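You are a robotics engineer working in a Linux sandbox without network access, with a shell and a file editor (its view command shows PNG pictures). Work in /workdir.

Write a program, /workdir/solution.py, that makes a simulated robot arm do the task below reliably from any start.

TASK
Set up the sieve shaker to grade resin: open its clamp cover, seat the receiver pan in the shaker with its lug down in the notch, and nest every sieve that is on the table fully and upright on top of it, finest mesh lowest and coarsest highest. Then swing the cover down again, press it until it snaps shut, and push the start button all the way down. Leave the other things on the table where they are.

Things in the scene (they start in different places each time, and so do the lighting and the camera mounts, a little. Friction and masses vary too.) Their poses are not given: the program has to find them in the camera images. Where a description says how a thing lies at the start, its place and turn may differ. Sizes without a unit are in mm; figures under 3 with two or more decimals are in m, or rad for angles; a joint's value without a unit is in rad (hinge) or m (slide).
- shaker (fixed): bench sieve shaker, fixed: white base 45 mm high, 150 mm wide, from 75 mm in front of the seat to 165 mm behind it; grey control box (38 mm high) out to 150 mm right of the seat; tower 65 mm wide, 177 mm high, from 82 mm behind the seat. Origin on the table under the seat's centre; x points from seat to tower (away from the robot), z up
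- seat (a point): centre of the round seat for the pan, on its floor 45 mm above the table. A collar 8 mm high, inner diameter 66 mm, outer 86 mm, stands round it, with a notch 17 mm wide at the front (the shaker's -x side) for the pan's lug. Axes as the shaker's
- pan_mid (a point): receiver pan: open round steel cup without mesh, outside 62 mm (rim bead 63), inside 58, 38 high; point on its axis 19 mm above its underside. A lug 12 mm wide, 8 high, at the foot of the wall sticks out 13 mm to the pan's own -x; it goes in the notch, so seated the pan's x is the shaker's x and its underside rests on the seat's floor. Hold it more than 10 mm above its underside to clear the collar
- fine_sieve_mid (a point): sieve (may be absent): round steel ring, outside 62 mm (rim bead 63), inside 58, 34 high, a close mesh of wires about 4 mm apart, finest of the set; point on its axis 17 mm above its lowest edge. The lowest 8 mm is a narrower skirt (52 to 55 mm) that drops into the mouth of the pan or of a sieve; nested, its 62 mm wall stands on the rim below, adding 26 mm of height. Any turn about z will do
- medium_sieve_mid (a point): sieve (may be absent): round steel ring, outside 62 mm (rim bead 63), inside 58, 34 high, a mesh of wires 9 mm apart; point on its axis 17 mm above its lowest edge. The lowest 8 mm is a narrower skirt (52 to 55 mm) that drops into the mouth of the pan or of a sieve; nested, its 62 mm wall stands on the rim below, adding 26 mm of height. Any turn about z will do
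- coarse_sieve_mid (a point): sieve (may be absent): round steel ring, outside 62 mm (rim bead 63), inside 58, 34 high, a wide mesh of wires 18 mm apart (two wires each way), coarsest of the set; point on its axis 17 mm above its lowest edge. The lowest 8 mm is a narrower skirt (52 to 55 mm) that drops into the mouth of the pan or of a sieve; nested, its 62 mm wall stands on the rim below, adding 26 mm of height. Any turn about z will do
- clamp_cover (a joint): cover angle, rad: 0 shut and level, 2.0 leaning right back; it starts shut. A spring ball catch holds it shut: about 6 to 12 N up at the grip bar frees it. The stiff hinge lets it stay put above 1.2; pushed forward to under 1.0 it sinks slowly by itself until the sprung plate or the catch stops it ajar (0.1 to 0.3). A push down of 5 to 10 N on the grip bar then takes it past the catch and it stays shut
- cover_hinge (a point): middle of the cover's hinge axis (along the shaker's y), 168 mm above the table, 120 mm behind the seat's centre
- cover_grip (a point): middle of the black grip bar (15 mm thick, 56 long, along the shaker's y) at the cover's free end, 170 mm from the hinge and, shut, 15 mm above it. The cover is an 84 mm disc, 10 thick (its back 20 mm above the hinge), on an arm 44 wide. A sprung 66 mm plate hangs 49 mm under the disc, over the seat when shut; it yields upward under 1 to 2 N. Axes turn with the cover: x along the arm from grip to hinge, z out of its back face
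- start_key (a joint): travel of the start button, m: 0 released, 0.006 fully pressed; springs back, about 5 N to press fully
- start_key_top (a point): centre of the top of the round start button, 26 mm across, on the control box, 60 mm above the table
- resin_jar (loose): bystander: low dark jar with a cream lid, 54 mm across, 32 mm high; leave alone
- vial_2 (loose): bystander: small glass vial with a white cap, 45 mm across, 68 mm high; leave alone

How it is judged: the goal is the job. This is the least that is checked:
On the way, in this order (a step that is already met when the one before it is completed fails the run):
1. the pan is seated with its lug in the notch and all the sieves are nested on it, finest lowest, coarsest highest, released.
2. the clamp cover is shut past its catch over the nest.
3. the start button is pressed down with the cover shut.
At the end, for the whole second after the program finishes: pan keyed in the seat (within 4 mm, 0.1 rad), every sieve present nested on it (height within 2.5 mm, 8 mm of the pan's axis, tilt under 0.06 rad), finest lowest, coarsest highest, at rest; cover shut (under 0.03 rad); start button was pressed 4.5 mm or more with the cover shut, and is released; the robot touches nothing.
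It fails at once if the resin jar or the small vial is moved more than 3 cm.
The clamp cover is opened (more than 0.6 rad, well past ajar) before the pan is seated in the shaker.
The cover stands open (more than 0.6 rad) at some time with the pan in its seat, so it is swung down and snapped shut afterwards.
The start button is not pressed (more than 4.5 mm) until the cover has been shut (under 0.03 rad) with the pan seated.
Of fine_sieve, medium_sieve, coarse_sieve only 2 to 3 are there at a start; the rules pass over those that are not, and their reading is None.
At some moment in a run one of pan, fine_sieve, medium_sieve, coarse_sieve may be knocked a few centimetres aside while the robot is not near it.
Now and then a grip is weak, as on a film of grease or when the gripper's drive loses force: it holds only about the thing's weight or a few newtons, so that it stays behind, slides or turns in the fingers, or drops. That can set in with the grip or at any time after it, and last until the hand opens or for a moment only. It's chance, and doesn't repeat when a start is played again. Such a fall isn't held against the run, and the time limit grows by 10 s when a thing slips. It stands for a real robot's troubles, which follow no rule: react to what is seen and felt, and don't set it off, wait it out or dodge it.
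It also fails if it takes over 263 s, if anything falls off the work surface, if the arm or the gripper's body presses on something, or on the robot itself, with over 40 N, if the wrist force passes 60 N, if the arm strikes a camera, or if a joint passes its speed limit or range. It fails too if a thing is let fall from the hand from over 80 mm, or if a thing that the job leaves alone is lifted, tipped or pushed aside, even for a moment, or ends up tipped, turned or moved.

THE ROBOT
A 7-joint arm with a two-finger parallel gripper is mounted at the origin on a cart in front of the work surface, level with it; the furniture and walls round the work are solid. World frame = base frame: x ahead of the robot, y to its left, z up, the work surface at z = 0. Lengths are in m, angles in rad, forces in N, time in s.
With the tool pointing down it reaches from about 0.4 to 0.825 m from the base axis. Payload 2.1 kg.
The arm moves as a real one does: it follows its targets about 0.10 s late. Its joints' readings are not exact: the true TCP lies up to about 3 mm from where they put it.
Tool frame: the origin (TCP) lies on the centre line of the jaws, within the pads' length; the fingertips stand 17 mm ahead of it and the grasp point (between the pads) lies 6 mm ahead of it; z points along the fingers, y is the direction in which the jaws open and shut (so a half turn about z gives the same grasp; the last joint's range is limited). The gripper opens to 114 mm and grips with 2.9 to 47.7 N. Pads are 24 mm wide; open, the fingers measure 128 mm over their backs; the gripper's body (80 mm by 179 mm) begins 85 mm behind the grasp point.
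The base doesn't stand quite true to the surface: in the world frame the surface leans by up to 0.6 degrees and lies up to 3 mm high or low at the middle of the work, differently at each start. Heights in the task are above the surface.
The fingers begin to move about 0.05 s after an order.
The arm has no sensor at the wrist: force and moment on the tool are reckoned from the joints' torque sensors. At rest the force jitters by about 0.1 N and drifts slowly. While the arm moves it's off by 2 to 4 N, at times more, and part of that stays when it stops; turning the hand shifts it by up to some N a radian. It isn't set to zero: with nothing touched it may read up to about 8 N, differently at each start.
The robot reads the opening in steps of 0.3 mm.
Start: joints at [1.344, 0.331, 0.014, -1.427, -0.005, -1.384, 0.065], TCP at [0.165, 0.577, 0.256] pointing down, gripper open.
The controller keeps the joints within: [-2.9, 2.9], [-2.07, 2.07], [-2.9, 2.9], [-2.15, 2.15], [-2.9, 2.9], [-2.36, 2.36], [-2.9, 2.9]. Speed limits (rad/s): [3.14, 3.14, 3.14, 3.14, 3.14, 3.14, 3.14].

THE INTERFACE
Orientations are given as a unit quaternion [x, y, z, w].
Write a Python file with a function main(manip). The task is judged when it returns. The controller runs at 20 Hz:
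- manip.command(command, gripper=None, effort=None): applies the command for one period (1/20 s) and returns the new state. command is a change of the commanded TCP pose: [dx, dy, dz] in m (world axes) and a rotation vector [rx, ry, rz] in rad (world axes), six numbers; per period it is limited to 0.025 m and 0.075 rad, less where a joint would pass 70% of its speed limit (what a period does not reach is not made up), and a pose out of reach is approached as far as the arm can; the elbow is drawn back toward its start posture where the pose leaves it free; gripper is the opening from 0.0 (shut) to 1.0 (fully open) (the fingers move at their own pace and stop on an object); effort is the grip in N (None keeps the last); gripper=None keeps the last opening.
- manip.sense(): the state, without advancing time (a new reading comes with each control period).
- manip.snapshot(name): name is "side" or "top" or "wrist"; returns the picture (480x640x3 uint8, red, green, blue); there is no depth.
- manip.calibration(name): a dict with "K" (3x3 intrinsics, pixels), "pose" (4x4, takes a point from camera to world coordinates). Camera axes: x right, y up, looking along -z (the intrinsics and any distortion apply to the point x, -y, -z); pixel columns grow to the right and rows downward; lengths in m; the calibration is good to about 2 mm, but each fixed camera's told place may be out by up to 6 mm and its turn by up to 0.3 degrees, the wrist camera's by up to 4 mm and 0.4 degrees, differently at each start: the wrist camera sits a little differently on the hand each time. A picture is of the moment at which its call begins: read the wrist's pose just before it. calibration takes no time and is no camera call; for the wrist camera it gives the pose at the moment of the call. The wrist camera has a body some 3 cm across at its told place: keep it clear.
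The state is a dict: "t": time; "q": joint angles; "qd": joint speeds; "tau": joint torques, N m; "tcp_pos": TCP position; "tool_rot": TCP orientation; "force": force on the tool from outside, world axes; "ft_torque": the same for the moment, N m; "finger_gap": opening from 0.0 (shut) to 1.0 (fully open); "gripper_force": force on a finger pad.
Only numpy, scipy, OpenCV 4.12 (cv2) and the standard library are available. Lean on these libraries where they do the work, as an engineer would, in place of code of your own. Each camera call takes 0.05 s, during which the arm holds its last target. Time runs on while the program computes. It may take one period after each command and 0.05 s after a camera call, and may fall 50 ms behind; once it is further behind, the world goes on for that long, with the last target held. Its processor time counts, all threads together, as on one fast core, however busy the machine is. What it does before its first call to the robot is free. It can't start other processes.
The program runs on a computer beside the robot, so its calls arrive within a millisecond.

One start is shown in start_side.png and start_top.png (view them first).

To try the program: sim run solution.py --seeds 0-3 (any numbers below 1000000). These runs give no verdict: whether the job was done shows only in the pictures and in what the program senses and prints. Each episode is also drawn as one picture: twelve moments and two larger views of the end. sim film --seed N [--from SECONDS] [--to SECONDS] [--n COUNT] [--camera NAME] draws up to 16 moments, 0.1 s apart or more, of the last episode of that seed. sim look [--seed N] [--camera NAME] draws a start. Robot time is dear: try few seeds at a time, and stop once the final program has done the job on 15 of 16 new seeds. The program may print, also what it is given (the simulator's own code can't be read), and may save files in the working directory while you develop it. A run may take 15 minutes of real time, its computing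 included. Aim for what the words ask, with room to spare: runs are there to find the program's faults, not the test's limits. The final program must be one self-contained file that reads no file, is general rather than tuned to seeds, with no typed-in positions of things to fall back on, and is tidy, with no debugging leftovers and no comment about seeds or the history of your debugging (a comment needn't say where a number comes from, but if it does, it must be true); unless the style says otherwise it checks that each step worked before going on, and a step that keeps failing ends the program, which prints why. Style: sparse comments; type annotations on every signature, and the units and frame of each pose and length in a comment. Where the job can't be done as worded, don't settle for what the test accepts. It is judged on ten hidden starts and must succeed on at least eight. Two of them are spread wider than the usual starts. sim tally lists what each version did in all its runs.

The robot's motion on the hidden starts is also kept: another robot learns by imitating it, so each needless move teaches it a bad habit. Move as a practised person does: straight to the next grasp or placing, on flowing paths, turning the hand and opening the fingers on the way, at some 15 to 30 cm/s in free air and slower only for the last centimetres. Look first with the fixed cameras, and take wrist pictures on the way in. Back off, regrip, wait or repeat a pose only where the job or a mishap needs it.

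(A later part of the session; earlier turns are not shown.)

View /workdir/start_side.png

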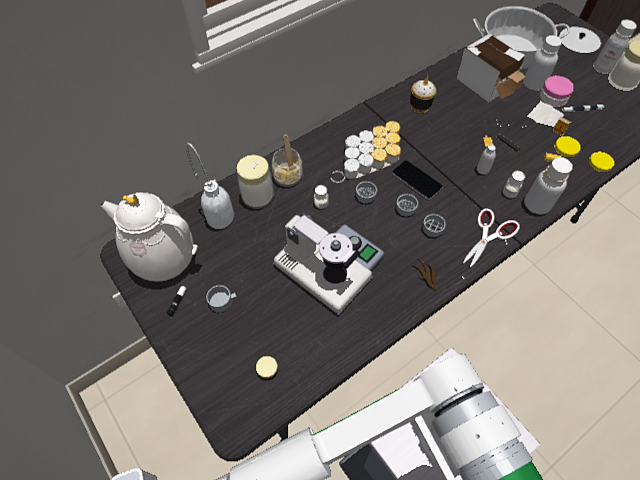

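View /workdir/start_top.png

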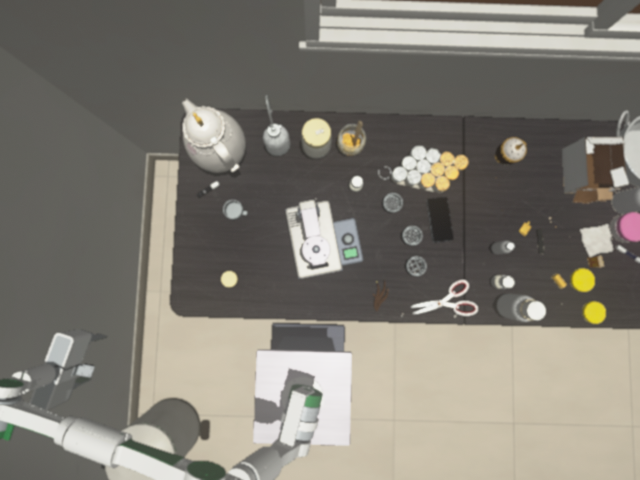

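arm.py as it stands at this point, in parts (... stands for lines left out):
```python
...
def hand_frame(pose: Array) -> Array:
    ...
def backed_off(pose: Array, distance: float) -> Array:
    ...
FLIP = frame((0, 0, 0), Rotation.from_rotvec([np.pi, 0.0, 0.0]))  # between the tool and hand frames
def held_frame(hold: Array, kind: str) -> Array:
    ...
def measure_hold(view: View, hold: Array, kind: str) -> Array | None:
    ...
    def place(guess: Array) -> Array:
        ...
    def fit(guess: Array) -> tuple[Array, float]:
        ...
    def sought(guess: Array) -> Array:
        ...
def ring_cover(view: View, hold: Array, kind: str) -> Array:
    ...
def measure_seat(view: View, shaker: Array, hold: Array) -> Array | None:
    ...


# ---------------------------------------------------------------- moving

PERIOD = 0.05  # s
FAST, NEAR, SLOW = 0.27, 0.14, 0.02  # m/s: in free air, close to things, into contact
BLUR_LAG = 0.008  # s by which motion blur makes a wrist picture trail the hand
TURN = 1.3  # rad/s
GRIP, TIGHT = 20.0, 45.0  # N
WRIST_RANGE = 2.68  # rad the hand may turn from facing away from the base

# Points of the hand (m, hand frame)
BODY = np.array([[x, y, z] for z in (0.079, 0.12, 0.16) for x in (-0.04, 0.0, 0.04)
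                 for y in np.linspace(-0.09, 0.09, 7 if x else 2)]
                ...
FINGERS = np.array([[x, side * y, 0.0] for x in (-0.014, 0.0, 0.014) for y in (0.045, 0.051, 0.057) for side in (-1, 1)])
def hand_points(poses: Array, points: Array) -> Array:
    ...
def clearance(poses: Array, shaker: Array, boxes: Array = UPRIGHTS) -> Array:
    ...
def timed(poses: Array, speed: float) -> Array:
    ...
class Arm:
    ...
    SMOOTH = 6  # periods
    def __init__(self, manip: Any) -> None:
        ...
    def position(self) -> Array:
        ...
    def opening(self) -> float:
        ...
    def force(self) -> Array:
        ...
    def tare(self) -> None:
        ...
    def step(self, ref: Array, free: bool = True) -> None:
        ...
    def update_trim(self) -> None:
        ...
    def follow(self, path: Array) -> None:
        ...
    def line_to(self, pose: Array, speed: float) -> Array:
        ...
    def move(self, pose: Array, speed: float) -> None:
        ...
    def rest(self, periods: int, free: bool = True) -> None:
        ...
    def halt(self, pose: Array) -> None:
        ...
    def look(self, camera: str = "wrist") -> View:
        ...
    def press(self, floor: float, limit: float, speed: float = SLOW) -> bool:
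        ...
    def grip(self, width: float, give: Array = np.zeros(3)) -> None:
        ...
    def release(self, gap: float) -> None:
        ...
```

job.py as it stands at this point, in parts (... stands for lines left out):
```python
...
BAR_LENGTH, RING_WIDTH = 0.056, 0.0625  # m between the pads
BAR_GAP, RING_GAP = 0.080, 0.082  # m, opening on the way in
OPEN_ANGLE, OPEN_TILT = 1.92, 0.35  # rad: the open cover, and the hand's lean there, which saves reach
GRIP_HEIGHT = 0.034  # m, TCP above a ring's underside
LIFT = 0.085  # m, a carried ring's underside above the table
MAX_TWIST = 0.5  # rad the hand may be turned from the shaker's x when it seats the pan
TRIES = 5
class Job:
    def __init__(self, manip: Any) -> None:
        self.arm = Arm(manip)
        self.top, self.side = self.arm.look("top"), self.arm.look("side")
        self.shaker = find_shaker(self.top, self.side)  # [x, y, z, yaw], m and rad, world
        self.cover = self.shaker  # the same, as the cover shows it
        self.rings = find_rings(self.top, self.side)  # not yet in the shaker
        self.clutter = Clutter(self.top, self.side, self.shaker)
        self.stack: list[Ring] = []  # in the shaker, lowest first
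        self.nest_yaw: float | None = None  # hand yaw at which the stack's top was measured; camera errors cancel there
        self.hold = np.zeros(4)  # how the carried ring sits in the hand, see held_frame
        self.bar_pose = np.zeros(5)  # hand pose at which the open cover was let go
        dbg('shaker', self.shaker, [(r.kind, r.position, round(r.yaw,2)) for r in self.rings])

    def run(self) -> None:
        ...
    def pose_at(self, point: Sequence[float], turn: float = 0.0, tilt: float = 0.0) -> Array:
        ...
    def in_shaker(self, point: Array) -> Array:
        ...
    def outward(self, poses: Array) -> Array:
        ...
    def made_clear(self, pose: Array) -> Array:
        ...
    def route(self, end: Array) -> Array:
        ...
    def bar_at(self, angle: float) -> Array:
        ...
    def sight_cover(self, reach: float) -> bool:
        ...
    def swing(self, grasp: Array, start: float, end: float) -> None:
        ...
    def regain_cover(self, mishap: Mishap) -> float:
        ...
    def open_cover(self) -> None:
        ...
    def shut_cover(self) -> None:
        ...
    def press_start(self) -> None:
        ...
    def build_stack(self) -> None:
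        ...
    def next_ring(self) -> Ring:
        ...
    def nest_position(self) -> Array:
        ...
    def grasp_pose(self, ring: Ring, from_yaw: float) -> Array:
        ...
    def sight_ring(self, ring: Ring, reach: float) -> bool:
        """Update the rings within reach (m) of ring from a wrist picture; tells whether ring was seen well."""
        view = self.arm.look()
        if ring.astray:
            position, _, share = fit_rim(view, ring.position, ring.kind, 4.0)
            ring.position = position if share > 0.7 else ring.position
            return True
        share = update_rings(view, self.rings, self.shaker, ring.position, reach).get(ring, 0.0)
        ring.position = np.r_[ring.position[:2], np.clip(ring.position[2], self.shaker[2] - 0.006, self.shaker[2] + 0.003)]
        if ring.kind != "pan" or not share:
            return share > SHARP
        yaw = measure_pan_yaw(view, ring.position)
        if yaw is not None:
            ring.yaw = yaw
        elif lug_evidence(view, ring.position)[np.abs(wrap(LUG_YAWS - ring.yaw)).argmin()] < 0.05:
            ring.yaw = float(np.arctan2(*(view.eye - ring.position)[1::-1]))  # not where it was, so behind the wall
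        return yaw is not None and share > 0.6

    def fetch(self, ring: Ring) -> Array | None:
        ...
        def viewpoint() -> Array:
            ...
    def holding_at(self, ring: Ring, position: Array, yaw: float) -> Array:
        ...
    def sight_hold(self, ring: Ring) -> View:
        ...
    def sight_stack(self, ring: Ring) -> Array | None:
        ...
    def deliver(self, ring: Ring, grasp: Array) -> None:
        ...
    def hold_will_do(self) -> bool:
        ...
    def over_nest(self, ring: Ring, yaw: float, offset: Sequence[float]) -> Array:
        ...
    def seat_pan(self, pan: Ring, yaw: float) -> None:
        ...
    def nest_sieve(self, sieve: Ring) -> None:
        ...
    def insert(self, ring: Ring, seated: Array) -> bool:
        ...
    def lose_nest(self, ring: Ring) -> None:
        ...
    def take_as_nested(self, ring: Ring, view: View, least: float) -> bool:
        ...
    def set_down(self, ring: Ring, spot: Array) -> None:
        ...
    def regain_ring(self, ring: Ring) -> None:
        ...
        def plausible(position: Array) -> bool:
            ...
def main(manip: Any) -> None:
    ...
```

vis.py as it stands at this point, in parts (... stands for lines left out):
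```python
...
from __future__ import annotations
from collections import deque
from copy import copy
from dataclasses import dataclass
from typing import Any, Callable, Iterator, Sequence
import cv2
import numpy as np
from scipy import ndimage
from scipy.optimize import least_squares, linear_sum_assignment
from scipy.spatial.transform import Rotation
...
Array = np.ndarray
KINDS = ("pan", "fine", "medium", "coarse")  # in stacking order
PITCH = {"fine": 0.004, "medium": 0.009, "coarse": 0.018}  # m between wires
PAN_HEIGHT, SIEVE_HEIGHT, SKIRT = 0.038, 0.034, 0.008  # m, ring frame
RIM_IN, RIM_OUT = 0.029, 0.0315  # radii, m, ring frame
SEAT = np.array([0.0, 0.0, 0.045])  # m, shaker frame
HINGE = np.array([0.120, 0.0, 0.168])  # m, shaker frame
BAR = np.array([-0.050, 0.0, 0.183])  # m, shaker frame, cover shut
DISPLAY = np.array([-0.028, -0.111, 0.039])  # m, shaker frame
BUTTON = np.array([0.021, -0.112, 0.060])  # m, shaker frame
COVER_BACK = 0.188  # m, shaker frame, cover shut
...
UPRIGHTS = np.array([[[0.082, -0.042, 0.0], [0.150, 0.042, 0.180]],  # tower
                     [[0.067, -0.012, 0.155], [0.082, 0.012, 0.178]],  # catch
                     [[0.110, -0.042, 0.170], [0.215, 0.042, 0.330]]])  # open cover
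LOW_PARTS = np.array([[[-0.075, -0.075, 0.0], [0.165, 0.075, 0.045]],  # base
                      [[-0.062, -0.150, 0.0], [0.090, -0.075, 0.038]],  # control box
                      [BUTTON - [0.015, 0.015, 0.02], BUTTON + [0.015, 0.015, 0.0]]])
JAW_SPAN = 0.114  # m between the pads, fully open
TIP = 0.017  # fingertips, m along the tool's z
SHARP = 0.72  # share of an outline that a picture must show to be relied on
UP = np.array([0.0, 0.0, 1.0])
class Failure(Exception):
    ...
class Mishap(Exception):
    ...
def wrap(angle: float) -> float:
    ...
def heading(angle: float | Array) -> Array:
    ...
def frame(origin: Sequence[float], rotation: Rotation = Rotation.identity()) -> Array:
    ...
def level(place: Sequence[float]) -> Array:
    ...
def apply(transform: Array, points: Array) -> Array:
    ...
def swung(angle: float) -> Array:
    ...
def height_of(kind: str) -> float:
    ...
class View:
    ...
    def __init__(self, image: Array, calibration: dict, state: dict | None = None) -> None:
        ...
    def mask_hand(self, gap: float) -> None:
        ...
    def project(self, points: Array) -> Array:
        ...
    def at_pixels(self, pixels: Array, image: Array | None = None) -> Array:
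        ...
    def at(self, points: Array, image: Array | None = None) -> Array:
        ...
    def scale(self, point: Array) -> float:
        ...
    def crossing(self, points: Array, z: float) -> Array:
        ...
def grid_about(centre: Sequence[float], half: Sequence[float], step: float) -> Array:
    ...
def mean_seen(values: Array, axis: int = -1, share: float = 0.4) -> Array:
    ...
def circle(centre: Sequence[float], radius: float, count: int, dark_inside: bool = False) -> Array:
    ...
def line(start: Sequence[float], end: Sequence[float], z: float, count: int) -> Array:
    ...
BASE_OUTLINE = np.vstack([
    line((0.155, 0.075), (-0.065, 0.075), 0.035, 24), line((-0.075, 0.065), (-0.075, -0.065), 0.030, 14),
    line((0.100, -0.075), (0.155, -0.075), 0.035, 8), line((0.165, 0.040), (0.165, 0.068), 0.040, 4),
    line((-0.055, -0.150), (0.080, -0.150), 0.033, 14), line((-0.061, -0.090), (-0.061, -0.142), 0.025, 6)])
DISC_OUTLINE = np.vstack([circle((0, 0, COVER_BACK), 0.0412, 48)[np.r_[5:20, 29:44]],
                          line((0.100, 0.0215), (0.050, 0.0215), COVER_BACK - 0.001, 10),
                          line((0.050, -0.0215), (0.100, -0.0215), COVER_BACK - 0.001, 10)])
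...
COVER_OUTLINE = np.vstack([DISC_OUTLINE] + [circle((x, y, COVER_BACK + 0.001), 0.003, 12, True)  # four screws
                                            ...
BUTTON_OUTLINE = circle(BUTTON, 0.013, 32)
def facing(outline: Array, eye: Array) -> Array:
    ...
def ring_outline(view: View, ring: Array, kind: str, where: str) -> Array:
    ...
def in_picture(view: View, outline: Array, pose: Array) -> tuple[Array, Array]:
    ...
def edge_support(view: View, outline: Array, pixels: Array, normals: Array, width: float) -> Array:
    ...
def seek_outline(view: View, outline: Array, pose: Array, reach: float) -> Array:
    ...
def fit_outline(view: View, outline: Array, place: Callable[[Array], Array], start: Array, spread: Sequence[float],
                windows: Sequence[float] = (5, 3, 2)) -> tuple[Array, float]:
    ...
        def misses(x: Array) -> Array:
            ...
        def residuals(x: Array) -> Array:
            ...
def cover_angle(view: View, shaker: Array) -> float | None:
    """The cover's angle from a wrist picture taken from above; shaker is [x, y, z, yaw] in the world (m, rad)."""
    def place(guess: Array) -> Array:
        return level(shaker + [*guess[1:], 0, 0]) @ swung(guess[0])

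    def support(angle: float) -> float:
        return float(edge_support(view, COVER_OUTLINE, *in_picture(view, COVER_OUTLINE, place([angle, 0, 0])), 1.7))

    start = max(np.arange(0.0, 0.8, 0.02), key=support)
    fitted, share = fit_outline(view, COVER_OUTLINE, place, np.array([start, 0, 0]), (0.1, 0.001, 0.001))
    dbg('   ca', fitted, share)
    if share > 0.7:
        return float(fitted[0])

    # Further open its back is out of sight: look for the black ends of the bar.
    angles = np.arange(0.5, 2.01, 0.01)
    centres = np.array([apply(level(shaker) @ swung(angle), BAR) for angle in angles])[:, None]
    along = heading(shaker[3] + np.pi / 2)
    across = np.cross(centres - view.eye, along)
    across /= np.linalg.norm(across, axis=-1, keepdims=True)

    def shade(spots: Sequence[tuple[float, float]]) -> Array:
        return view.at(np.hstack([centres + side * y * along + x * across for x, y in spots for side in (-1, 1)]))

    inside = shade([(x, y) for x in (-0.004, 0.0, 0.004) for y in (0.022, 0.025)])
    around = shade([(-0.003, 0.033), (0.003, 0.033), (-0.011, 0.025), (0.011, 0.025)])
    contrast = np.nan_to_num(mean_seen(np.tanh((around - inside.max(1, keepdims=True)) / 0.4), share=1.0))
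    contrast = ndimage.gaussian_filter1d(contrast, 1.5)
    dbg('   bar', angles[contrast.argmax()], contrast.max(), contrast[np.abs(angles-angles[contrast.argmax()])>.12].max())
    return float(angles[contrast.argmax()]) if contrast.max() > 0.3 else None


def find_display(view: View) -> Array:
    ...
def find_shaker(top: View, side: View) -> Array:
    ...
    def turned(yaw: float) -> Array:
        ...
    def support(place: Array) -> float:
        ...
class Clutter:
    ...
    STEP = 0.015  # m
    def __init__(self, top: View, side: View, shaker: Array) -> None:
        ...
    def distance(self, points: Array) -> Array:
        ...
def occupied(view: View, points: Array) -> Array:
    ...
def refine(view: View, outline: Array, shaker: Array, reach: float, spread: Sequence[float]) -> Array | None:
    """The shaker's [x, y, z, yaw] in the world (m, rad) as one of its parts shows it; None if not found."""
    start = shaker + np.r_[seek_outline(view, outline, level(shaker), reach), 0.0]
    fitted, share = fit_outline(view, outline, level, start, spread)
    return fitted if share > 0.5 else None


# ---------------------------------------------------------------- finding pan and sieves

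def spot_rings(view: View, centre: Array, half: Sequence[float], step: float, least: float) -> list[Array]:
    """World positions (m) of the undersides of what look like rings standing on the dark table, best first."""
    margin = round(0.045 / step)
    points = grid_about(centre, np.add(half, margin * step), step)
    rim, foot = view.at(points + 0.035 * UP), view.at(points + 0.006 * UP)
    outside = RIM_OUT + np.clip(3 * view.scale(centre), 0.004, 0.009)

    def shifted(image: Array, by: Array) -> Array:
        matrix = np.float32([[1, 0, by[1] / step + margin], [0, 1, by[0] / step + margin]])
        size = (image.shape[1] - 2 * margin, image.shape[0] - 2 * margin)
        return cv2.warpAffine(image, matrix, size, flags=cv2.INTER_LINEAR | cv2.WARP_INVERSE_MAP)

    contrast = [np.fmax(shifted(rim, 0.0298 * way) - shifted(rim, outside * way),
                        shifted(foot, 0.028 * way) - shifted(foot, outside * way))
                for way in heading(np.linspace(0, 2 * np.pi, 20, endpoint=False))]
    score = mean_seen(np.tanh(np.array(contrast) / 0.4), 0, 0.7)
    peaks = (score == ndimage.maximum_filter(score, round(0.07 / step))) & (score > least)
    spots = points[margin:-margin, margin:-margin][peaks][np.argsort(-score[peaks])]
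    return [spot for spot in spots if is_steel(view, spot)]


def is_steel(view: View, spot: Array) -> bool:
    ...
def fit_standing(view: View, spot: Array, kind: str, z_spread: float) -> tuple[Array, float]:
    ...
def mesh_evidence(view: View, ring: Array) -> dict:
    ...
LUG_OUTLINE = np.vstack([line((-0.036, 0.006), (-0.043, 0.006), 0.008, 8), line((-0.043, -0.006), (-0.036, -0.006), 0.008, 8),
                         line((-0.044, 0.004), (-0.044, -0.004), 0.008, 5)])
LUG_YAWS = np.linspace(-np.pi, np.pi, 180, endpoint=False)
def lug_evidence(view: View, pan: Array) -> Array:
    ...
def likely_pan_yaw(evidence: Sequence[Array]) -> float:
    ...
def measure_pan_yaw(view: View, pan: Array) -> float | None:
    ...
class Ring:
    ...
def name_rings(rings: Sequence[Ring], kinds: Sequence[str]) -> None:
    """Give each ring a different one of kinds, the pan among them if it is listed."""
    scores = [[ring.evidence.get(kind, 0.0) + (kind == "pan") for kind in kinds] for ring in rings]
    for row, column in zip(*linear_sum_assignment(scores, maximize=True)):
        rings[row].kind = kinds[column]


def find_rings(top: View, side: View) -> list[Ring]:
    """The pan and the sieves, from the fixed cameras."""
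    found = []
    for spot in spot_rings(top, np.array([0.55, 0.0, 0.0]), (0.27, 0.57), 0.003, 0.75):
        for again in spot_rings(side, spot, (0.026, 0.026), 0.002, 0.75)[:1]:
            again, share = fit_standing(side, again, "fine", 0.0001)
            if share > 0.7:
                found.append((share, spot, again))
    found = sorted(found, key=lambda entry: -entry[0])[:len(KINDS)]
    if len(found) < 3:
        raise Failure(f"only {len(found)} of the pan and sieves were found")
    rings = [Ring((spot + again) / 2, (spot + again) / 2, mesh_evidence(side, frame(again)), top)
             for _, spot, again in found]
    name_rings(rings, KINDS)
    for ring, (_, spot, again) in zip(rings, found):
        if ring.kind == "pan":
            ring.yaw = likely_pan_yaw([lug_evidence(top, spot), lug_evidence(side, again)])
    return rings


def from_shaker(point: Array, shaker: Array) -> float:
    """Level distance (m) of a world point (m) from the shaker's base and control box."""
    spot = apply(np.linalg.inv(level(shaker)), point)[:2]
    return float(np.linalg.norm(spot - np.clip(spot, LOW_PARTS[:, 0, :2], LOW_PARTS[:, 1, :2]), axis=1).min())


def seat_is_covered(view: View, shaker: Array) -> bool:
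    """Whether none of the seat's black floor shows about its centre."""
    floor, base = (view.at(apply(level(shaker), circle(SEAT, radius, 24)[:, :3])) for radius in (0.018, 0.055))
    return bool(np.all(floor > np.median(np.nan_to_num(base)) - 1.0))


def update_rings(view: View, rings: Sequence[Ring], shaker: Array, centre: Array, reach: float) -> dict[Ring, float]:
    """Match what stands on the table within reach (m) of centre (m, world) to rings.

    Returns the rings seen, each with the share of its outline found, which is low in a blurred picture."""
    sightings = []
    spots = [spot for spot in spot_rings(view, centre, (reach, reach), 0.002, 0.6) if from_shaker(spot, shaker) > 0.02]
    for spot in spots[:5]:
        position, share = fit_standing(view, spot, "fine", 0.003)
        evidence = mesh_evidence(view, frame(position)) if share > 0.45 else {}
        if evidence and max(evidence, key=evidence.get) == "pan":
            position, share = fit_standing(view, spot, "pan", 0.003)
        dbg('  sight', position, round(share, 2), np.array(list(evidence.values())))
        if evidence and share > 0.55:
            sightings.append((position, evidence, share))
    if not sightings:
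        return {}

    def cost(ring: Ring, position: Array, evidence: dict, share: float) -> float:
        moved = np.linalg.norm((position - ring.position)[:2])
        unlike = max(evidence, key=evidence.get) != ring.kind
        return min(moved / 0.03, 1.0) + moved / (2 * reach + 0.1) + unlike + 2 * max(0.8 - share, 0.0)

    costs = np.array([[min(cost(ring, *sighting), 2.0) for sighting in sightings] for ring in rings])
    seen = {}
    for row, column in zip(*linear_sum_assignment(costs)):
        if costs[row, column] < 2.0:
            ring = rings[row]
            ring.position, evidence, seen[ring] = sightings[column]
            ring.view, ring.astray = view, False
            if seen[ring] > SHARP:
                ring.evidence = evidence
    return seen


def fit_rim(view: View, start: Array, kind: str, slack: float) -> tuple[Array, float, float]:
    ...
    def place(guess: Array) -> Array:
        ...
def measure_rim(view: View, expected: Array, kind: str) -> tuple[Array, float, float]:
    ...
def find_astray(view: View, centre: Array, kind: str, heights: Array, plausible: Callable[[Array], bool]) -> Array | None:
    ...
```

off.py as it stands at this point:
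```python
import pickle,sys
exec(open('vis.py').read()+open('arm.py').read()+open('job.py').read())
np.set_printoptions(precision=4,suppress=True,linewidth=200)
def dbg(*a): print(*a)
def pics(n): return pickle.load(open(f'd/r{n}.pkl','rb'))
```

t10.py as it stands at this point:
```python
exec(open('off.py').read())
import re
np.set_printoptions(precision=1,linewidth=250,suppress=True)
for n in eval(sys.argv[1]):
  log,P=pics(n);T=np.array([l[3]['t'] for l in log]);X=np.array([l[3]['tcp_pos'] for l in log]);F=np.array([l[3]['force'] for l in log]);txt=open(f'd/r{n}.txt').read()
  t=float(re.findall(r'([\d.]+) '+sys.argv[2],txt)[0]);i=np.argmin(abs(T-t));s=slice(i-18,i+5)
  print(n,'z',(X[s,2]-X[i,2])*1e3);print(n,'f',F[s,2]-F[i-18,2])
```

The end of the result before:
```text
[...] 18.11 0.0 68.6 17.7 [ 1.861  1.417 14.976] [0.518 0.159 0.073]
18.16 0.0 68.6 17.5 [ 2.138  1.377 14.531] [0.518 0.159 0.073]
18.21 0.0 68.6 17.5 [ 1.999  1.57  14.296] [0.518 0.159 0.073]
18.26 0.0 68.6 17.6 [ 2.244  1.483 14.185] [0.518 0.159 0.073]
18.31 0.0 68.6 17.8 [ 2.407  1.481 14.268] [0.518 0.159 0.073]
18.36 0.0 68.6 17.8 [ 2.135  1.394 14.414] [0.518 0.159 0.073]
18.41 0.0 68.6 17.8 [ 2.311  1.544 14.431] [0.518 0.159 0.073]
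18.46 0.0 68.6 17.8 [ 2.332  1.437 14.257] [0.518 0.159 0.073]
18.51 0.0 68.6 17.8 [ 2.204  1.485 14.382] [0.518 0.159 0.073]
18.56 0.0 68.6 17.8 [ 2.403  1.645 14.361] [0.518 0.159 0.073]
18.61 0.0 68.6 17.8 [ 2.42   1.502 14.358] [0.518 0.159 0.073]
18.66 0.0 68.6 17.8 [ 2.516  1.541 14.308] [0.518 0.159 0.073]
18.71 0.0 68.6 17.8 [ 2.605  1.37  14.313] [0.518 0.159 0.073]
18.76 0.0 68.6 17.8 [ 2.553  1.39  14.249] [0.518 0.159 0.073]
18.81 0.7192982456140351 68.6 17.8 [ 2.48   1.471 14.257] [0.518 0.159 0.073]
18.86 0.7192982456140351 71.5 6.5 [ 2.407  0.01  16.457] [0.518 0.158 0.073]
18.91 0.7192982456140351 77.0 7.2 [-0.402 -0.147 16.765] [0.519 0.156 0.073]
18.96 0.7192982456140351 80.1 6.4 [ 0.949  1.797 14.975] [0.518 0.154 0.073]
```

```bash
cd /workdir && python3 - <<'E'
s=open('arm.py').read();s=s.replace("TURN = 1.3  # rad/s","TURN = 1.1  # rad/s");open('arm.py','w').write(s)
s=open('job.py').read()
s=s.replace("            ring.position = position if share > 0.7 else ring.position\n","            if share > 0.7 and position[2] > ring.position[2] - 0.004:\n                ring.position = position\n");open('job.py','w').write(s)
E
cat > t14.py <<'E'
exec(open('off.py').read())
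ims=[]
for n in eval(sys.argv[1]):
  log,P=pics(n);T=np.array([l[3]['t'] for l in log]);X=np.array([l[3]['tcp_pos'] for l in log]);G=np.array([l[3]['finger_gap'] for l in log])
  V=np.linalg.norm(np.diff(X,axis=0),axis=1)/np.diff(T)
  im=np.full((330,1600,3),255,np.uint8)
  for v in (0,.15,.3): cv2.line(im,(0,int(320-v*800)),(1600,int(320-v*800)),(200,200,200))
  for t in range(0,45,5): cv2.putText(im,str(t),(t*38,12),0,.4,(0,0,0))
  for y,c,t in ((V*800,(0,0,0),T[1:]),(X[:,2]*800,(255,0,0),T),(G*80,(0,0,255),T)): cv2.polylines(im,[np.c_[t*38,320-y].astype(np.int32)],False,c)
  a=np.full((330,1600,3),255,np.uint8)
  cv2.polylines(a,[np.c_[400-X[:,1]*600,320-(X[:,0]-.3)*600].astype(np.int32)],False,(0,0,0));cv2.polylines(a,[np.c_[1200-X[:,1]*600,320-X[:,2]*600].astype(np.int32)],False,(0,0,0))
  ims+=[im,a]
cv2.imwrite('a.png',np.vstack(ims))
E
python3 t14.py "[26,20]"
```

View /workdir/a.png

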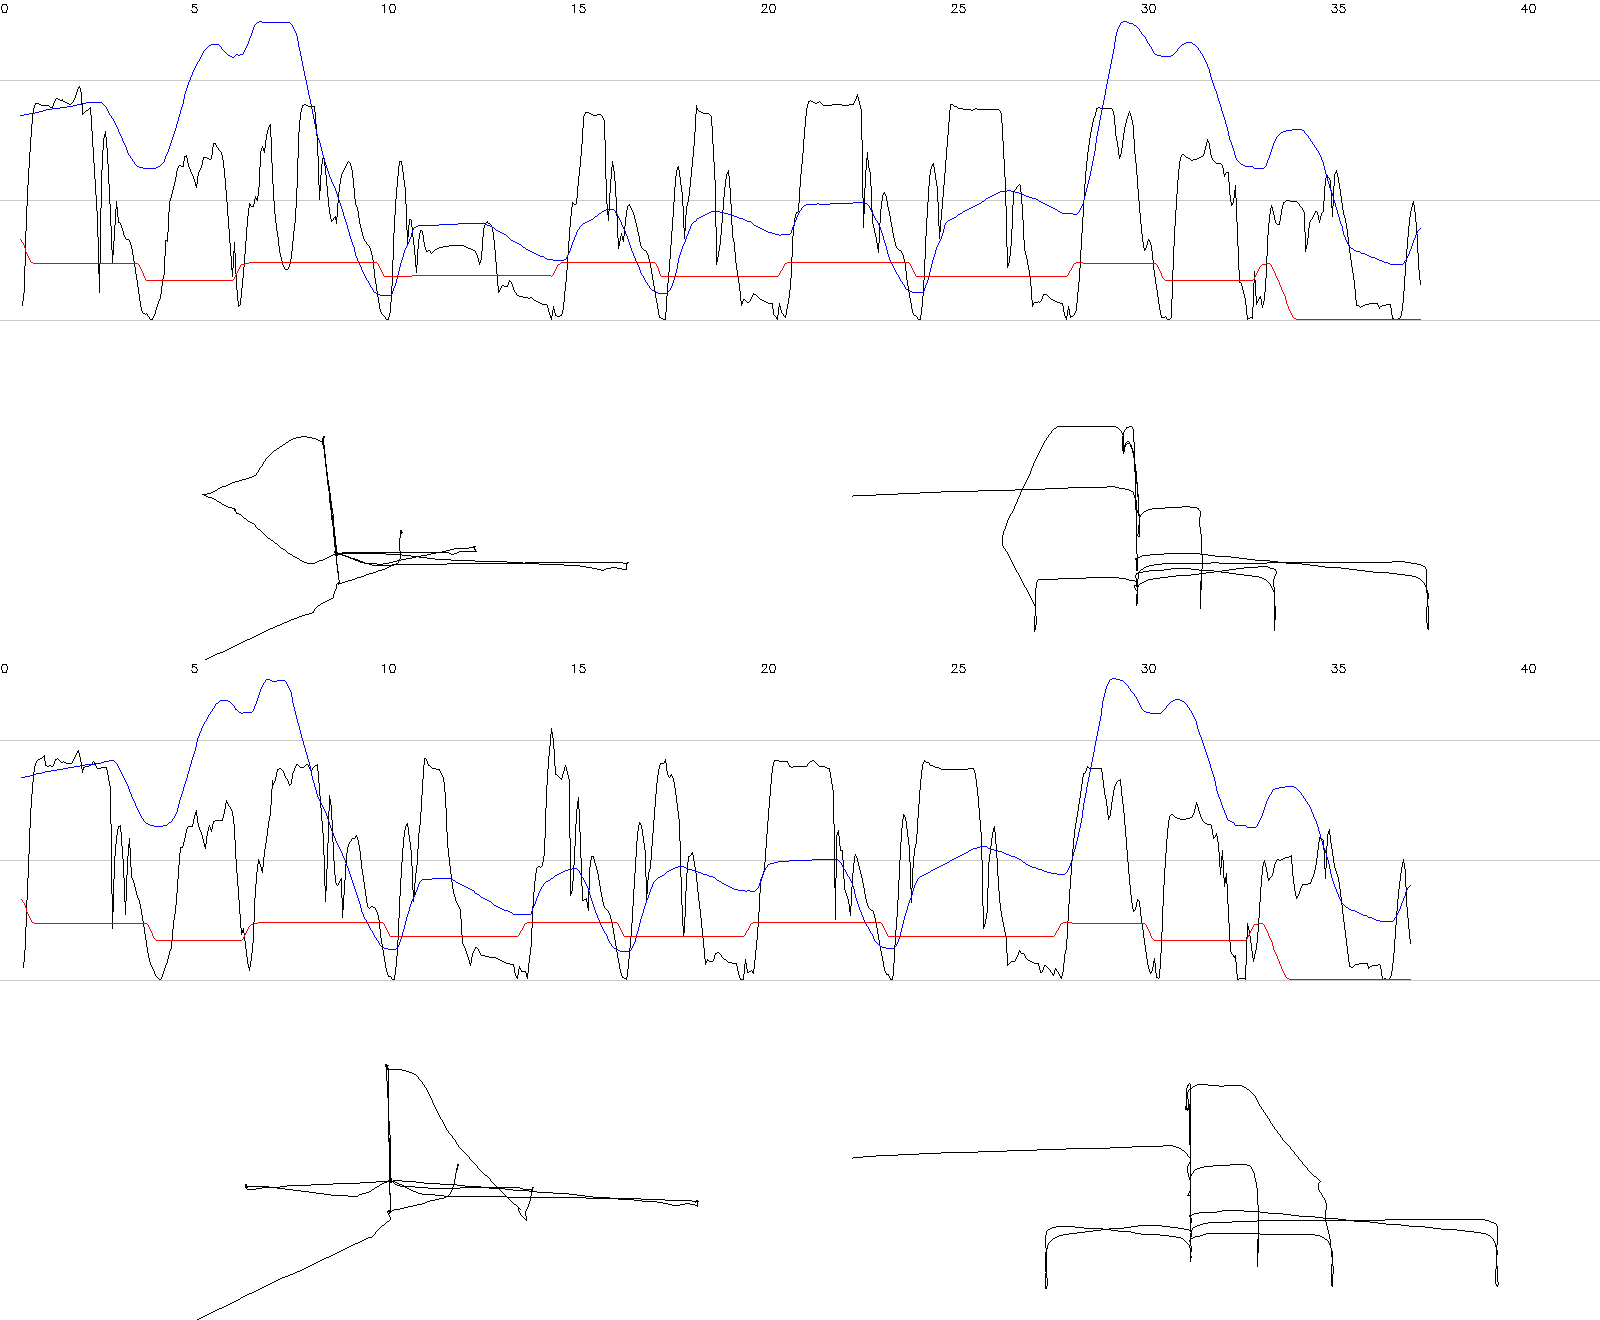

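```bash
cd /workdir && cat u.py | head -20; cat > t15.py <<'E'
exec(open('off.py').read())
import glob
def dbg(*a): pass
np.set_printoptions(precision=3)
for n in range(27):
  try: log,P=pics(n)
  except Exception as e: continue
  top,side=View(*P[0][:2]),View(*P[1][:2])
  sh=find_shaker(top,side)
  out=[]
  for spot in spot_rings(top, np.array([0.55, 0.0, 0.0]), (0.27, 0.57), 0.003, 0.65):
    p,ts=fit_standing(top,spot,'fine',1e-4)
    ag=spot_rings(side, spot, (0.026, 0.026), 0.002, 0.75)[:1]
    ss=fit_standing(side,ag[0],'fine',1e-4)[1] if ag else 0
    q=apply(np.linalg.inv(level(sh)),spot)
    mid=top.at(grid_about(spot+.01*UP,(.012,.012),.003)).mean()-top.at(circle(spot+.035*UP,.0298,24)[:,:3]).mean()
    out.append('(%.2f %.2f|t%.2f s%.2f m%.1f)'%(*spot[:2],ts,ss,mid))
  print(n,sh[[0,1,3]],' '.join(out))
print(top.eye,side.eye)
E
python3 t15.py
```

```text
import pickle,cv2,numpy as np
from scipy.spatial.transform import Rotation as R
def load(i): return pickle.load(open(f'd/s{i}.pkl','rb'))
def proj(c,P):
    T=c['pose'];p=(np.asarray(P)-T[:3,3])@T[:3,:3]
    p=p*[1,-1,-1];u=p@c['K'].T
    return u[...,:2]/u[...,2:]
def rect(im,c,z,x0=.25,x1=.95,y0=-.55,y1=.5,r=.0016):
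    X,Y=np.meshgrid(np.arange(x1,x0,-r),np.arange(y1,y0,-r),indexing='ij')
    u=proj(c,np.stack([X,Y,np.full_like(X,z)],-1)).astype('f4')
    return cv2.remap(im,u[...,0],u[...,1],cv2.INTER_CUBIC)
def ray(c,u,z):
    v=np.linalg.inv(c['K'])@[u[0],u[1],1]*[1,-1,-1];v=c['pose'][:3,:3]@v;o=c['pose'][:3,3];return o+v*(z-o[2])/v[2]
def tri(obs):
    A=np.zeros((3,3));b=np.zeros(3)
    for c,u in obs:
        o=c['pose'][:3,3];v=ray(c,u,0)-o;v/=np.linalg.norm(v);M=np.eye(3)-np.outer(v,v);A+=M;b+=M@o
    return np.linalg.solve(A,b)
def srect(im,c,S,z,x0,x1,y0,y1,r=.0004):
    X,Y=np.meshgrid(np.arange(x1,x0,-r),np.arange(y1,y0,-r),indexing='ij')
0 [ 0.492  0.117 -0.244] (0.55 0.29|t0.88 s0.95 m0.4) (0.47 -0.28|t0.75 s1.00 m-0.0) (0.66 -0.23|t0.75 s0.98 m-0.0) (0.55 -0.18|t0.64 s0.98 m-0.2) (0.38 -0.51|t0.44 s0.00 m-0.3) (0.31 -0.53|t0.59 s0.00 m-0.6) (0.34 -0.49|t0.51 s0.43 m-0.0) (0.74 -0.14|t0.39 s0.00 m0.8)
1 [0.568 0.034 0.224] (0.44 -0.14|t0.75 s0.98 m-0.2) (0.59 -0.21|t0.81 s0.99 m-0.2) (0.50 -0.33|t0.86 s0.84 m0.4) (0.51 0.28|t0.75 s0.96 m-0.1) (0.33 -0.48|t0.52 s0.38 m0.0) (0.71 -0.22|t0.40 s0.00 m0.9) (0.75 -0.30|t0.61 s0.00 m0.4)
2 [ 0.523  0.139 -0.206] (0.57 0.33|t0.78 s0.96 m-0.0) (0.55 -0.26|t0.71 s0.93 m0.3) (0.64 -0.32|t0.65 s1.00 m0.0) (0.46 -0.36|t0.76 s0.97 m-0.2) (0.38 -0.51|t0.43 s0.00 m-0.4) (0.31 -0.53|t0.55 s0.00 m-0.6) (0.34 -0.49|t0.50 s0.48 m-0.1) (0.47 0.11|t0.53 s0.45 m0.3) (0.66 -0.21|t0.39 s0.00 m1.0) (0.65 0.06|t0.50 s0.00 m0.3)
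3 [0.466 0.108 0.042] (0.47 -0.21|t0.60 s0.98 m-0.1) (0.53 0.25|t0.75 s0.93 m-0.1) (0.49 -0.35|t0.75 s0.93 m0.3) (0.38 -0.52|t0.45 s0.00 m-0.4) (0.31 -0.54|t0.55 s0.00 m-0.6) (0.33 -0.50|t0.42 s0.42 m-0.1) (0.75 -0.32|t0.58 s0.00 m0.3) (0.67 -0.16|t0.37 s0.00 m1.0)
4 [ 0.481  0.036 -0.214] (0.54 0.26|t0.87 s0.84 m0.4) (0.34 0.26|t0.49 s0.00 m0.7) (0.69 -0.18|t0.82 s0.97 m-0.1) (0.51 -0.32|t0.74 s0.99 m-0.0) (0.37 -0.51|t0.44 s0.00 m-0.3) (0.30 -0.53|t0.56 s0.00 m-0.5) (0.33 -0.49|t0.49 s0.00 m-0.1) (0.75 -0.31|t0.55 s0.00 m0.3)
5 [ 0.591  0.063 -0.11 ] (0.42 -0.15|t0.80 s0.93 m-0.2) (0.38 0.29|t0.47 s0.42 m0.7) (0.47 -0.38|t0.90 s0.96 m-0.1) (0.46 0.30|t0.70 s0.79 m0.0) (0.66 -0.30|t0.89 s0.86 m0.5) (0.37 -0.51|t0.47 s0.00 m-0.3) (0.31 -0.53|t0.56 s0.00 m-0.5) (0.33 -0.49|t0.49 s0.45 m-0.1)
6 [ 0.591  0.089 -0.057] (0.39 0.24|t0.50 s0.39 m0.7) (0.61 -0.23|t0.76 s0.98 m-0.2) (0.45 -0.37|t0.83 s0.98 m-0.2) (0.56 -0.36|t0.84 s0.88 m0.4) (0.54 0.38|t0.66 s0.96 m-0.0) (0.38 -0.52|t0.47 s0.45 m-0.3) (0.31 -0.54|t0.54 s0.00 m-0.4) (0.34 -0.50|t0.47 s0.45 m-0.0) (0.73 0.03|t0.49 s0.00 m0.5)
7 [ 0.537  0.147 -0.131] (0.41 -0.17|t0.73 s0.86 m0.3) (0.58 0.29|t0.78 s0.94 m-0.2) (0.67 -0.26|t0.72 s0.98 m-0.0) (0.57 -0.37|t0.75 s0.98 m-0.1) (0.38 -0.51|t0.45 s0.00 m-0.3) (0.31 -0.54|t0.54 s0.00 m-0.5) (0.67 0.08|t0.46 s0.00 m0.5) (0.34 -0.49|t0.46 s0.00 m-0.1) (0.70 0.14|t0.42 s0.00 m0.5)
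8 [0.551 0.059 0.144] (0.46 -0.20|t0.65 s0.96 m-0.1) (0.44 0.31|t0.88 s0.80 m0.4) (0.53 -0.31|t0.75 s0.97 m0.0) (0.38 0.23|t0.46 s0.00 m0.7) (0.37 -0.52|t0.46 s0.00 m-0.3) (0.31 -0.54|t0.51 s0.00 m-0.5) (0.33 -0.49|t0.49 s0.00 m-0.0) (0.75 -0.32|t0.55 s0.00 m0.2)
9 [0.542 0.128 0.136] (0.58 -0.17|t0.81 s0.97 m-0.1) (0.38 0.31|t0.47 s0.00 m0.7) (0.46 0.26|t0.86 s0.83 m0.3) (0.39 -0.35|t0.80 s0.98 m-0.2) (0.38 -0.51|t0.45 s0.00 m-0.3) (0.32 -0.53|t0.53 s0.00 m-0.6) (0.34 -0.49|t0.47 s0.46 m-0.0) (0.69 0.09|t0.42 s0.00 m0.5)
10 [ 0.481  0.05  -0.127] (0.44 -0.17|t0.80 s1.00 m-0.1) (0.53 -0.34|t0.79 s0.95 m0.4) (0.38 -0.51|t0.45 s0.00 m-0.4) (0.31 -0.53|t0.52 s0.00 m-0.5) (0.58 0.41|t0.61 s1.00 m0.0) (0.33 -0.49|t0.45 s0.52 m-0.0)
11 [ 0.505  0.025 -0.234] (0.54 -0.27|t0.70 s0.97 m-0.2) (0.60 -0.20|t0.63 s0.97 m-0.3) (0.41 0.28|t0.85 s0.95 m0.2) (0.37 -0.51|t0.44 s0.47 m-0.3) (0.30 -0.54|t0.55 s0.51 m-0.6) (0.33 -0.49|t0.49 s0.46 m-0.1) (0.69 -0.21|t0.36 s0.00 m0.9) (0.75 -0.31|t0.49 s0.00 m0.3) (0.74 0.49|t0.25 s0.00 m0.2)
12 [ 0.477  0.155 -0.162] (0.44 -0.24|t0.70 s0.96 m-0.1) (0.65 -0.29|t0.83 s0.89 m0.3) (0.42 -0.43|t0.85 s0.98 m-0.2) (0.65 0.27|t0.59 s0.94 m-0.1) (0.37 -0.51|t0.45 s0.43 m-0.3) (0.31 -0.53|t0.53 s0.00 m-0.6) (0.61 0.09|t0.47 s0.00 m0.3) (0.33 -0.49|t0.48 s0.44 m-0.0)
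13 [ 0.48   0.043 -0.119] (0.51 -0.26|t0.74 s0.87 m0.4) (0.58 -0.18|t0.64 s0.99 m-0.2) (0.51 0.26|t0.73 s1.00 m0.1) (0.38 -0.51|t0.45 s0.00 m-0.4) (0.31 -0.53|t0.56 s0.00 m-0.5) (0.34 -0.49|t0.48 s0.42 m-0.0)
14 [0.584 0.102 0.186] (0.50 -0.19|t0.73 s0.89 m0.4) (0.42 0.29|t0.74 s0.98 m-0.0) (0.50 -0.35|t0.71 s1.00 m0.1) (0.38 -0.51|t0.43 s0.45 m-0.3) (0.31 -0.53|t0.55 s0.00 m-0.6) (0.33 -0.49|t0.44 s0.48 m-0.1) (0.75 0.15|t0.41 s0.00 m0.6) (0.75 -0.31|t0.54 s0.00 m0.2)
15 [ 0.569  0.089 -0.147] (0.45 -0.36|t0.80 s0.97 m-0.1) (0.40 0.29|t0.48 s0.00 m0.7) (0.48 -0.16|t0.73 s0.83 m0.3) (0.54 0.29|t0.63 s0.93 m0.1) (0.57 -0.35|t0.77 s0.97 m-0.0) (0.38 -0.51|t0.45 s0.00 m-0.3) (0.31 -0.53|t0.53 s0.00 m-0.4) (0.33 -0.49|t0.47 s0.47 m-0.0) (0.71 0.02|t0.42 s0.00 m0.4) (0.75 0.49|t0.28 s0.00 m0.2)
16 [0.564 0.061 0.202] (0.54 -0.17|t0.68 s0.96 m-0.1) (0.38 0.28|t0.48 s0.00 m0.7) (0.46 0.24|t0.75 s0.93 m0.0) (0.54 -0.36|t0.77 s0.98 m-0.2) (0.44 -0.36|t0.83 s0.83 m0.4) (0.37 -0.52|t0.45 s0.46 m-0.3) (0.31 -0.55|t0.55 s0.00 m-0.5) (0.33 -0.50|t0.45 s0.45 m-0.0)
17 [ 0.589  0.005 -0.066] (0.63 0.20|t0.81 s0.98 m-0.0) (0.48 -0.25|t0.77 s0.87 m0.4) (0.47 -0.49|t0.68 s0.98 m-0.1) (0.33 -0.49|t0.47 s0.47 m-0.0)
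18 [ 0.547  0.13  -0.207] (0.48 -0.23|t0.75 s0.93 m0.3) (0.42 0.27|t0.82 s0.95 m0.1) (0.52 -0.33|t0.75 s0.98 m-0.0) (0.31 -0.53|t0.58 s0.00 m-0.6) (0.38 -0.50|t0.49 s0.00 m-0.3) (0.34 -0.49|t0.48 s0.47 m-0.0) (0.71 0.12|t0.44 s0.00 m0.5) (0.50 0.10|t0.48 s0.00 m0.2) (0.74 -0.18|t0.36 s0.00 m0.9) (0.67 0.05|t0.49 s0.00 m0.4) (0.76 -0.29|t0.58 s0.64 m0.4)
19 [ 0.59   0.049 -0.215] (0.41 -0.38|t0.91 s0.99 m-0.1) (0.58 -0.19|t0.82 s1.00 m0.0) (0.51 -0.36|t0.76 s1.00 m-0.2) (0.61 0.33|t0.72 s0.93 m0.3) (0.38 -0.51|t0.45 s0.00 m-0.3) (0.31 -0.53|t0.55 s0.00 m-0.6) (0.34 -0.49|t0.48 s0.54 m-0.1) (0.74 -0.16|t0.34 s0.00 m0.9)
20 [0.517 0.008 0.016] (0.51 0.25|t0.61 s0.93 m-0.2) (0.48 -0.50|t0.82 s0.98 m-0.3) (0.50 -0.23|t0.71 s0.88 m-0.1) (0.31 -0.55|t0.54 s0.00 m-0.4) (0.67 -0.25|t0.36 s0.00 m1.0) (0.37 -0.52|t0.41 s0.48 m-0.2) (0.33 -0.50|t0.43 s0.53 m-0.0)
21 [ 0.478  0.113 -0.206] (0.45 -0.17|t0.74 s0.96 m-0.2) (0.48 -0.41|t0.81 s0.97 m-0.0) (0.55 -0.33|t0.86 s0.82 m0.3) (0.38 -0.51|t0.45 s0.00 m-0.3) (0.56 0.25|t0.75 s0.95 m-0.0) (0.31 -0.53|t0.56 s0.00 m-0.6) (0.34 -0.49|t0.45 s0.47 m-0.0) (0.61 0.04|t0.51 s0.00 m0.4)
22 [0.47  0.072 0.074] (0.51 -0.17|t0.67 s0.96 m-0.1) (0.63 -0.22|t0.79 s0.97 m-0.0) (0.37 0.27|t0.47 s0.00 m0.7) (0.50 0.26|t0.81 s0.91 m-0.2) (0.50 -0.29|t0.74 s0.82 m0.4) (0.37 -0.52|t0.45 s0.00 m-0.3) (0.31 -0.54|t0.54 s0.00 m-0.5) (0.33 -0.50|t0.47 s0.00 m-0.1) (0.75 -0.32|t0.59 s0.00 m0.2)
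23 [ 0.477 -0.013 -0.197] (0.64 -0.31|t0.69 s0.95 m0.0) (0.53 -0.34|t0.60 s0.97 m-0.2) (0.50 0.31|t0.82 s0.96 m-0.3) (0.33 -0.50|t0.48 s0.49 m-0.1) (0.71 -0.19|t0.41 s0.00 m1.0) (0.75 -0.32|t0.59 s0.00 m0.3)
24 [0.512 0.155 0.004] (0.34 0.31|t0.47 s0.37 m0.7) (0.51 -0.34|t0.90 s0.85 m0.4) (0.62 -0.33|t0.78 s0.97 m-0.0) (0.47 0.42|t0.78 s0.88 m-0.1) (0.65 0.11|t0.49 s0.00 m0.4) (0.37 -0.50|t0.44 s0.46 m-0.2) (0.30 -0.53|t0.54 s0.00 m-0.3) (0.76 0.50|t0.25 s0.00 m0.2) (0.33 -0.49|t0.46 s0.46 m-0.1)
25 [ 0.503  0.004 -0.06 ] (0.43 -0.24|t0.75 s0.99 m-0.2) (0.54 0.22|t0.73 s0.95 m0.1) (0.52 -0.35|t0.67 s0.99 m-0.4) (0.37 -0.52|t0.47 s0.00 m-0.4) (0.45 -0.46|t0.91 s1.00 m-0.3) (0.31 -0.54|t0.59 s0.00 m-0.5) (0.33 -0.50|t0.50 s0.41 m-0.1)
26 [0.46  0.109 0.105] (0.47 -0.12|t0.75 s0.95 m-0.1) (0.53 0.28|t0.89 s0.87 m0.3) (0.44 -0.38|t0.75 s0.99 m-0.2) (0.37 -0.51|t0.46 s0.48 m-0.3) (0.30 -0.53|t0.55 s0.00 m-0.5) (0.33 -0.49|t0.46 s0.45 m-0.1) (0.75 0.49|t0.26 s0.00 m0.2) (0.75 -0.31|t0.57 s0.00 m0.3)
[ 0.382 -0.052  1.478] [-0.02   0.367  1.262]
```

```bash
cd /workdir && cat > t16.py <<'E'
src=open('vis.py').read().replace("    return [spot for spot in spots if is_steel(view, spot)]","    return [(spot,s) for spot,s in zip(spots,np.sort(score[peaks])[::-1]) if is_steel(view, spot)]")
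import pickle
exec(src)
def dbg(*a): pass
R=[]
for n in range(27):
  log,P=pickle.load(open(f'd/r{n}.pkl','rb'))
  top,side=View(*P[0][:2]),View(*P[1][:2])
  for spot,a in spot_rings(top, np.array([0.55, 0.0, 0.0]), (0.27, 0.57), 0.003, 0.55):
    ag=spot_rings(side, spot, (0.026, 0.026), 0.002, 0.55)[:1]
    if ag: R.append((n,*spot[:2],a,ag[0][1],fit_standing(side,ag[0][0],'fine',1e-4)[1],fit_standing(top,spot,'fine',1e-4)[1],np.linalg.norm(spot-ag[0][0])))
R=np.array(R);np.set_printoptions(precision=3,suppress=True)
t=R[R[:,5]>.72];f=R[R[:,5]<=.72]
print(len(t),t.min(0),t.max(0));print(t[np.argsort(t[:,3]+t[:,4])[:8]]);print(f[np.argsort(-f[:,5])[:12]])
E
python3 t16.py
```

```text
94 [ 0.     0.394 -0.504  0.795  0.891  0.795  0.593  0.002] [26.     0.691  0.417  0.962  0.989  1.     0.908  0.024]
[[10.     0.583  0.405  0.795  0.922  1.     0.609  0.004]
 [25.     0.451 -0.462  0.862  0.897  1.     0.908  0.004]
 [25.     0.517 -0.348  0.866  0.916  0.991  0.67   0.004]
 [20.     0.478 -0.504  0.856  0.942  0.983  0.818  0.012]
 [17.     0.466 -0.489  0.861  0.941  0.983  0.682  0.011]
 [20.     0.499 -0.228  0.855  0.952  0.877  0.714  0.012]
 [25.     0.433 -0.237  0.894  0.916  0.991  0.753  0.007]
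 [ 7.     0.565 -0.366  0.894  0.919  0.983  0.748  0.006]]
[[ 6.     0.556 -0.036  0.557  0.866  0.684  0.663  0.004]
 [16.     0.562 -0.069  0.636  0.858  0.667  0.7    0.004]
 [ 2.     0.757 -0.309  0.619  0.628  0.655  0.56   0.007]
 [18.     0.736 -0.177  0.689  0.708  0.647  0.361  0.012]
 [18.     0.757 -0.294  0.671  0.75   0.643  0.578  0.014]
 [22.     0.751 -0.315  0.664  0.653  0.629  0.591  0.023]
 [13.     0.757 -0.312  0.641  0.689  0.629  0.583  0.026]
 [ 3.     0.619  0.132  0.604  0.709  0.623  0.408  0.026]
 [11.     0.745 -0.312  0.662  0.624  0.621  0.486  0.02 ]
 [ 9.     0.535 -0.003  0.576  0.818  0.619  0.663  0.009]
 [24.     0.664  0.186  0.636  0.803  0.614  0.355  0.011]
 [21.     0.313 -0.534  0.835  0.716  0.612  0.564  0.024]]
```

```bash
cd /workdir && python3 - <<'E'
s=open('vis.py').read()
s=s.replace("def find_rings(top: View, side: View) -> list[Ring]:","def find_rings(top: View, side: View, shaker: Array) -> list[Ring]:")
s=s.replace("(0.27, 0.57), 0.003, 0.75):","(0.27, 0.57), 0.003, 0.68):")
s=s.replace("spot_rings(side, spot, (0.026, 0.026), 0.002, 0.75)[:1]:","spot_rings(side, spot, (0.032, 0.032), 0.002, 0.78)[:1]:")
s=s.replace("            if share > 0.7:\n                found.append","            if share > 0.7 and from_shaker(spot, shaker) > 0.01:\n                found.append")
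i=s.index("def from_shaker");k=s.index("def update_rings");blk=s[i:k];s=s[:i]+s[k:]
s=s.replace("# ---------------------------------------------------------------- finding pan and sieves\n",blk+"# ---------------------------------------------------------------- finding pan and sieves\n")
open('vis.py','w').write(s)
s=open('job.py').read();s=s.replace("find_rings(self.top, self.side)","find_rings(self.top, self.side, self.shaker)");open('job.py','w').write(s)
E
cat > t17.py <<'E'
exec(open('off.py').read())
import re
def dbg(*a): pass
for n in range(27):
  log,P=pics(n);top,side=View(*P[0][:2]),View(*P[1][:2])
  r=find_rings(top,side,find_shaker(top,side));print(n,sorted(x.kind for x in r),len(re.findall('placed',open(f'd/r{n}.txt').read())))
E
python3 t17.py; sed -n '/^def find_display/,/^class Clutter/p' vis.py
```

```text
0 ['coarse', 'fine', 'medium', 'pan'] 4
1 ['coarse', 'fine', 'medium', 'pan'] 4
2 ['coarse', 'fine', 'medium', 'pan'] 4
3 ['coarse', 'fine', 'pan'] 3
4 ['coarse', 'fine', 'pan'] 3
5 ['coarse', 'fine', 'medium', 'pan'] 4
6 ['coarse', 'fine', 'medium', 'pan'] 4
7 ['coarse', 'fine', 'medium', 'pan'] 4
8 ['fine', 'medium', 'pan'] 3
9 ['coarse', 'fine', 'pan'] 2
10 ['coarse', 'fine', 'pan'] 3
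11 ['coarse', 'medium', 'pan'] 0
12 ['coarse', 'fine', 'medium', 'pan'] 4
13 ['fine', 'medium', 'pan'] 3
14 ['fine', 'medium', 'pan'] 3
15 ['coarse', 'fine', 'medium', 'pan'] 4
16 ['coarse', 'fine', 'medium', 'pan'] 4
17 ['coarse', 'medium', 'pan'] 3
18 ['coarse', 'fine', 'pan'] 3
19 ['coarse', 'fine', 'medium', 'pan'] 4
20 ['coarse', 'medium', 'pan'] 3
21 ['coarse', 'fine', 'medium', 'pan'] 4
22 ['coarse', 'fine', 'medium', 'pan'] 4
23 ['fine', 'medium', 'pan'] 3
24 ['fine', 'medium', 'pan'] 3
25 ['coarse', 'fine', 'medium', 'pan'] 0
26 ['coarse', 'fine', 'pan'] 3
def find_display(view: View) -> Array:
    """World position (m) of the shaker's green display."""
    step = 0.002
    points = grid_about((0.55, 0.0, DISPLAY[2]), (0.3, 0.45), step)
    red, green, blue = np.moveaxis(view.at(points, view.image).astype(float) + 8, -1, 0)
    greenness = np.clip(green / np.maximum(red, blue) - 1.1, 0, 0.2)
    density = ndimage.uniform_filter(greenness, 13)
    if density.max() < 0.04:
        raise Failure("the shaker is not in view")
    near = np.linalg.norm(points - points.reshape(-1, 3)[density.argmax()], axis=-1) < 0.04
    return np.average(points[near], axis=0, weights=greenness[near])


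def find_shaker(top: View, side: View) -> Array:
    """The shaker's [x, y, z, yaw] in the world (m, rad), from the fixed cameras."""
    display = find_display(top)

    def turned(yaw: float) -> Array:
        return np.r_[display - apply(level([0, 0, 0, yaw]), DISPLAY), yaw]

    def support(place: Array) -> float:
        return float(edge_support(top, BASE_OUTLINE, *in_picture(top, BASE_OUTLINE, level(place)), 2.5))

    start = max(map(turned, np.arange(-1.0, 1.0, 0.03)), key=support)
    shaker, share = fit_outline(top, BASE_OUTLINE, level, start, (0.005, 0.005, 0.0001, 0.05))
    if share < 0.4:
        raise Failure("the shaker's outline does not fit the top picture")
    disagreement = find_display(side) - display
    if np.linalg.norm(disagreement) < 0.04:
        shaker[:3] += disagreement / 2
    return shaker


class Clutter:
```

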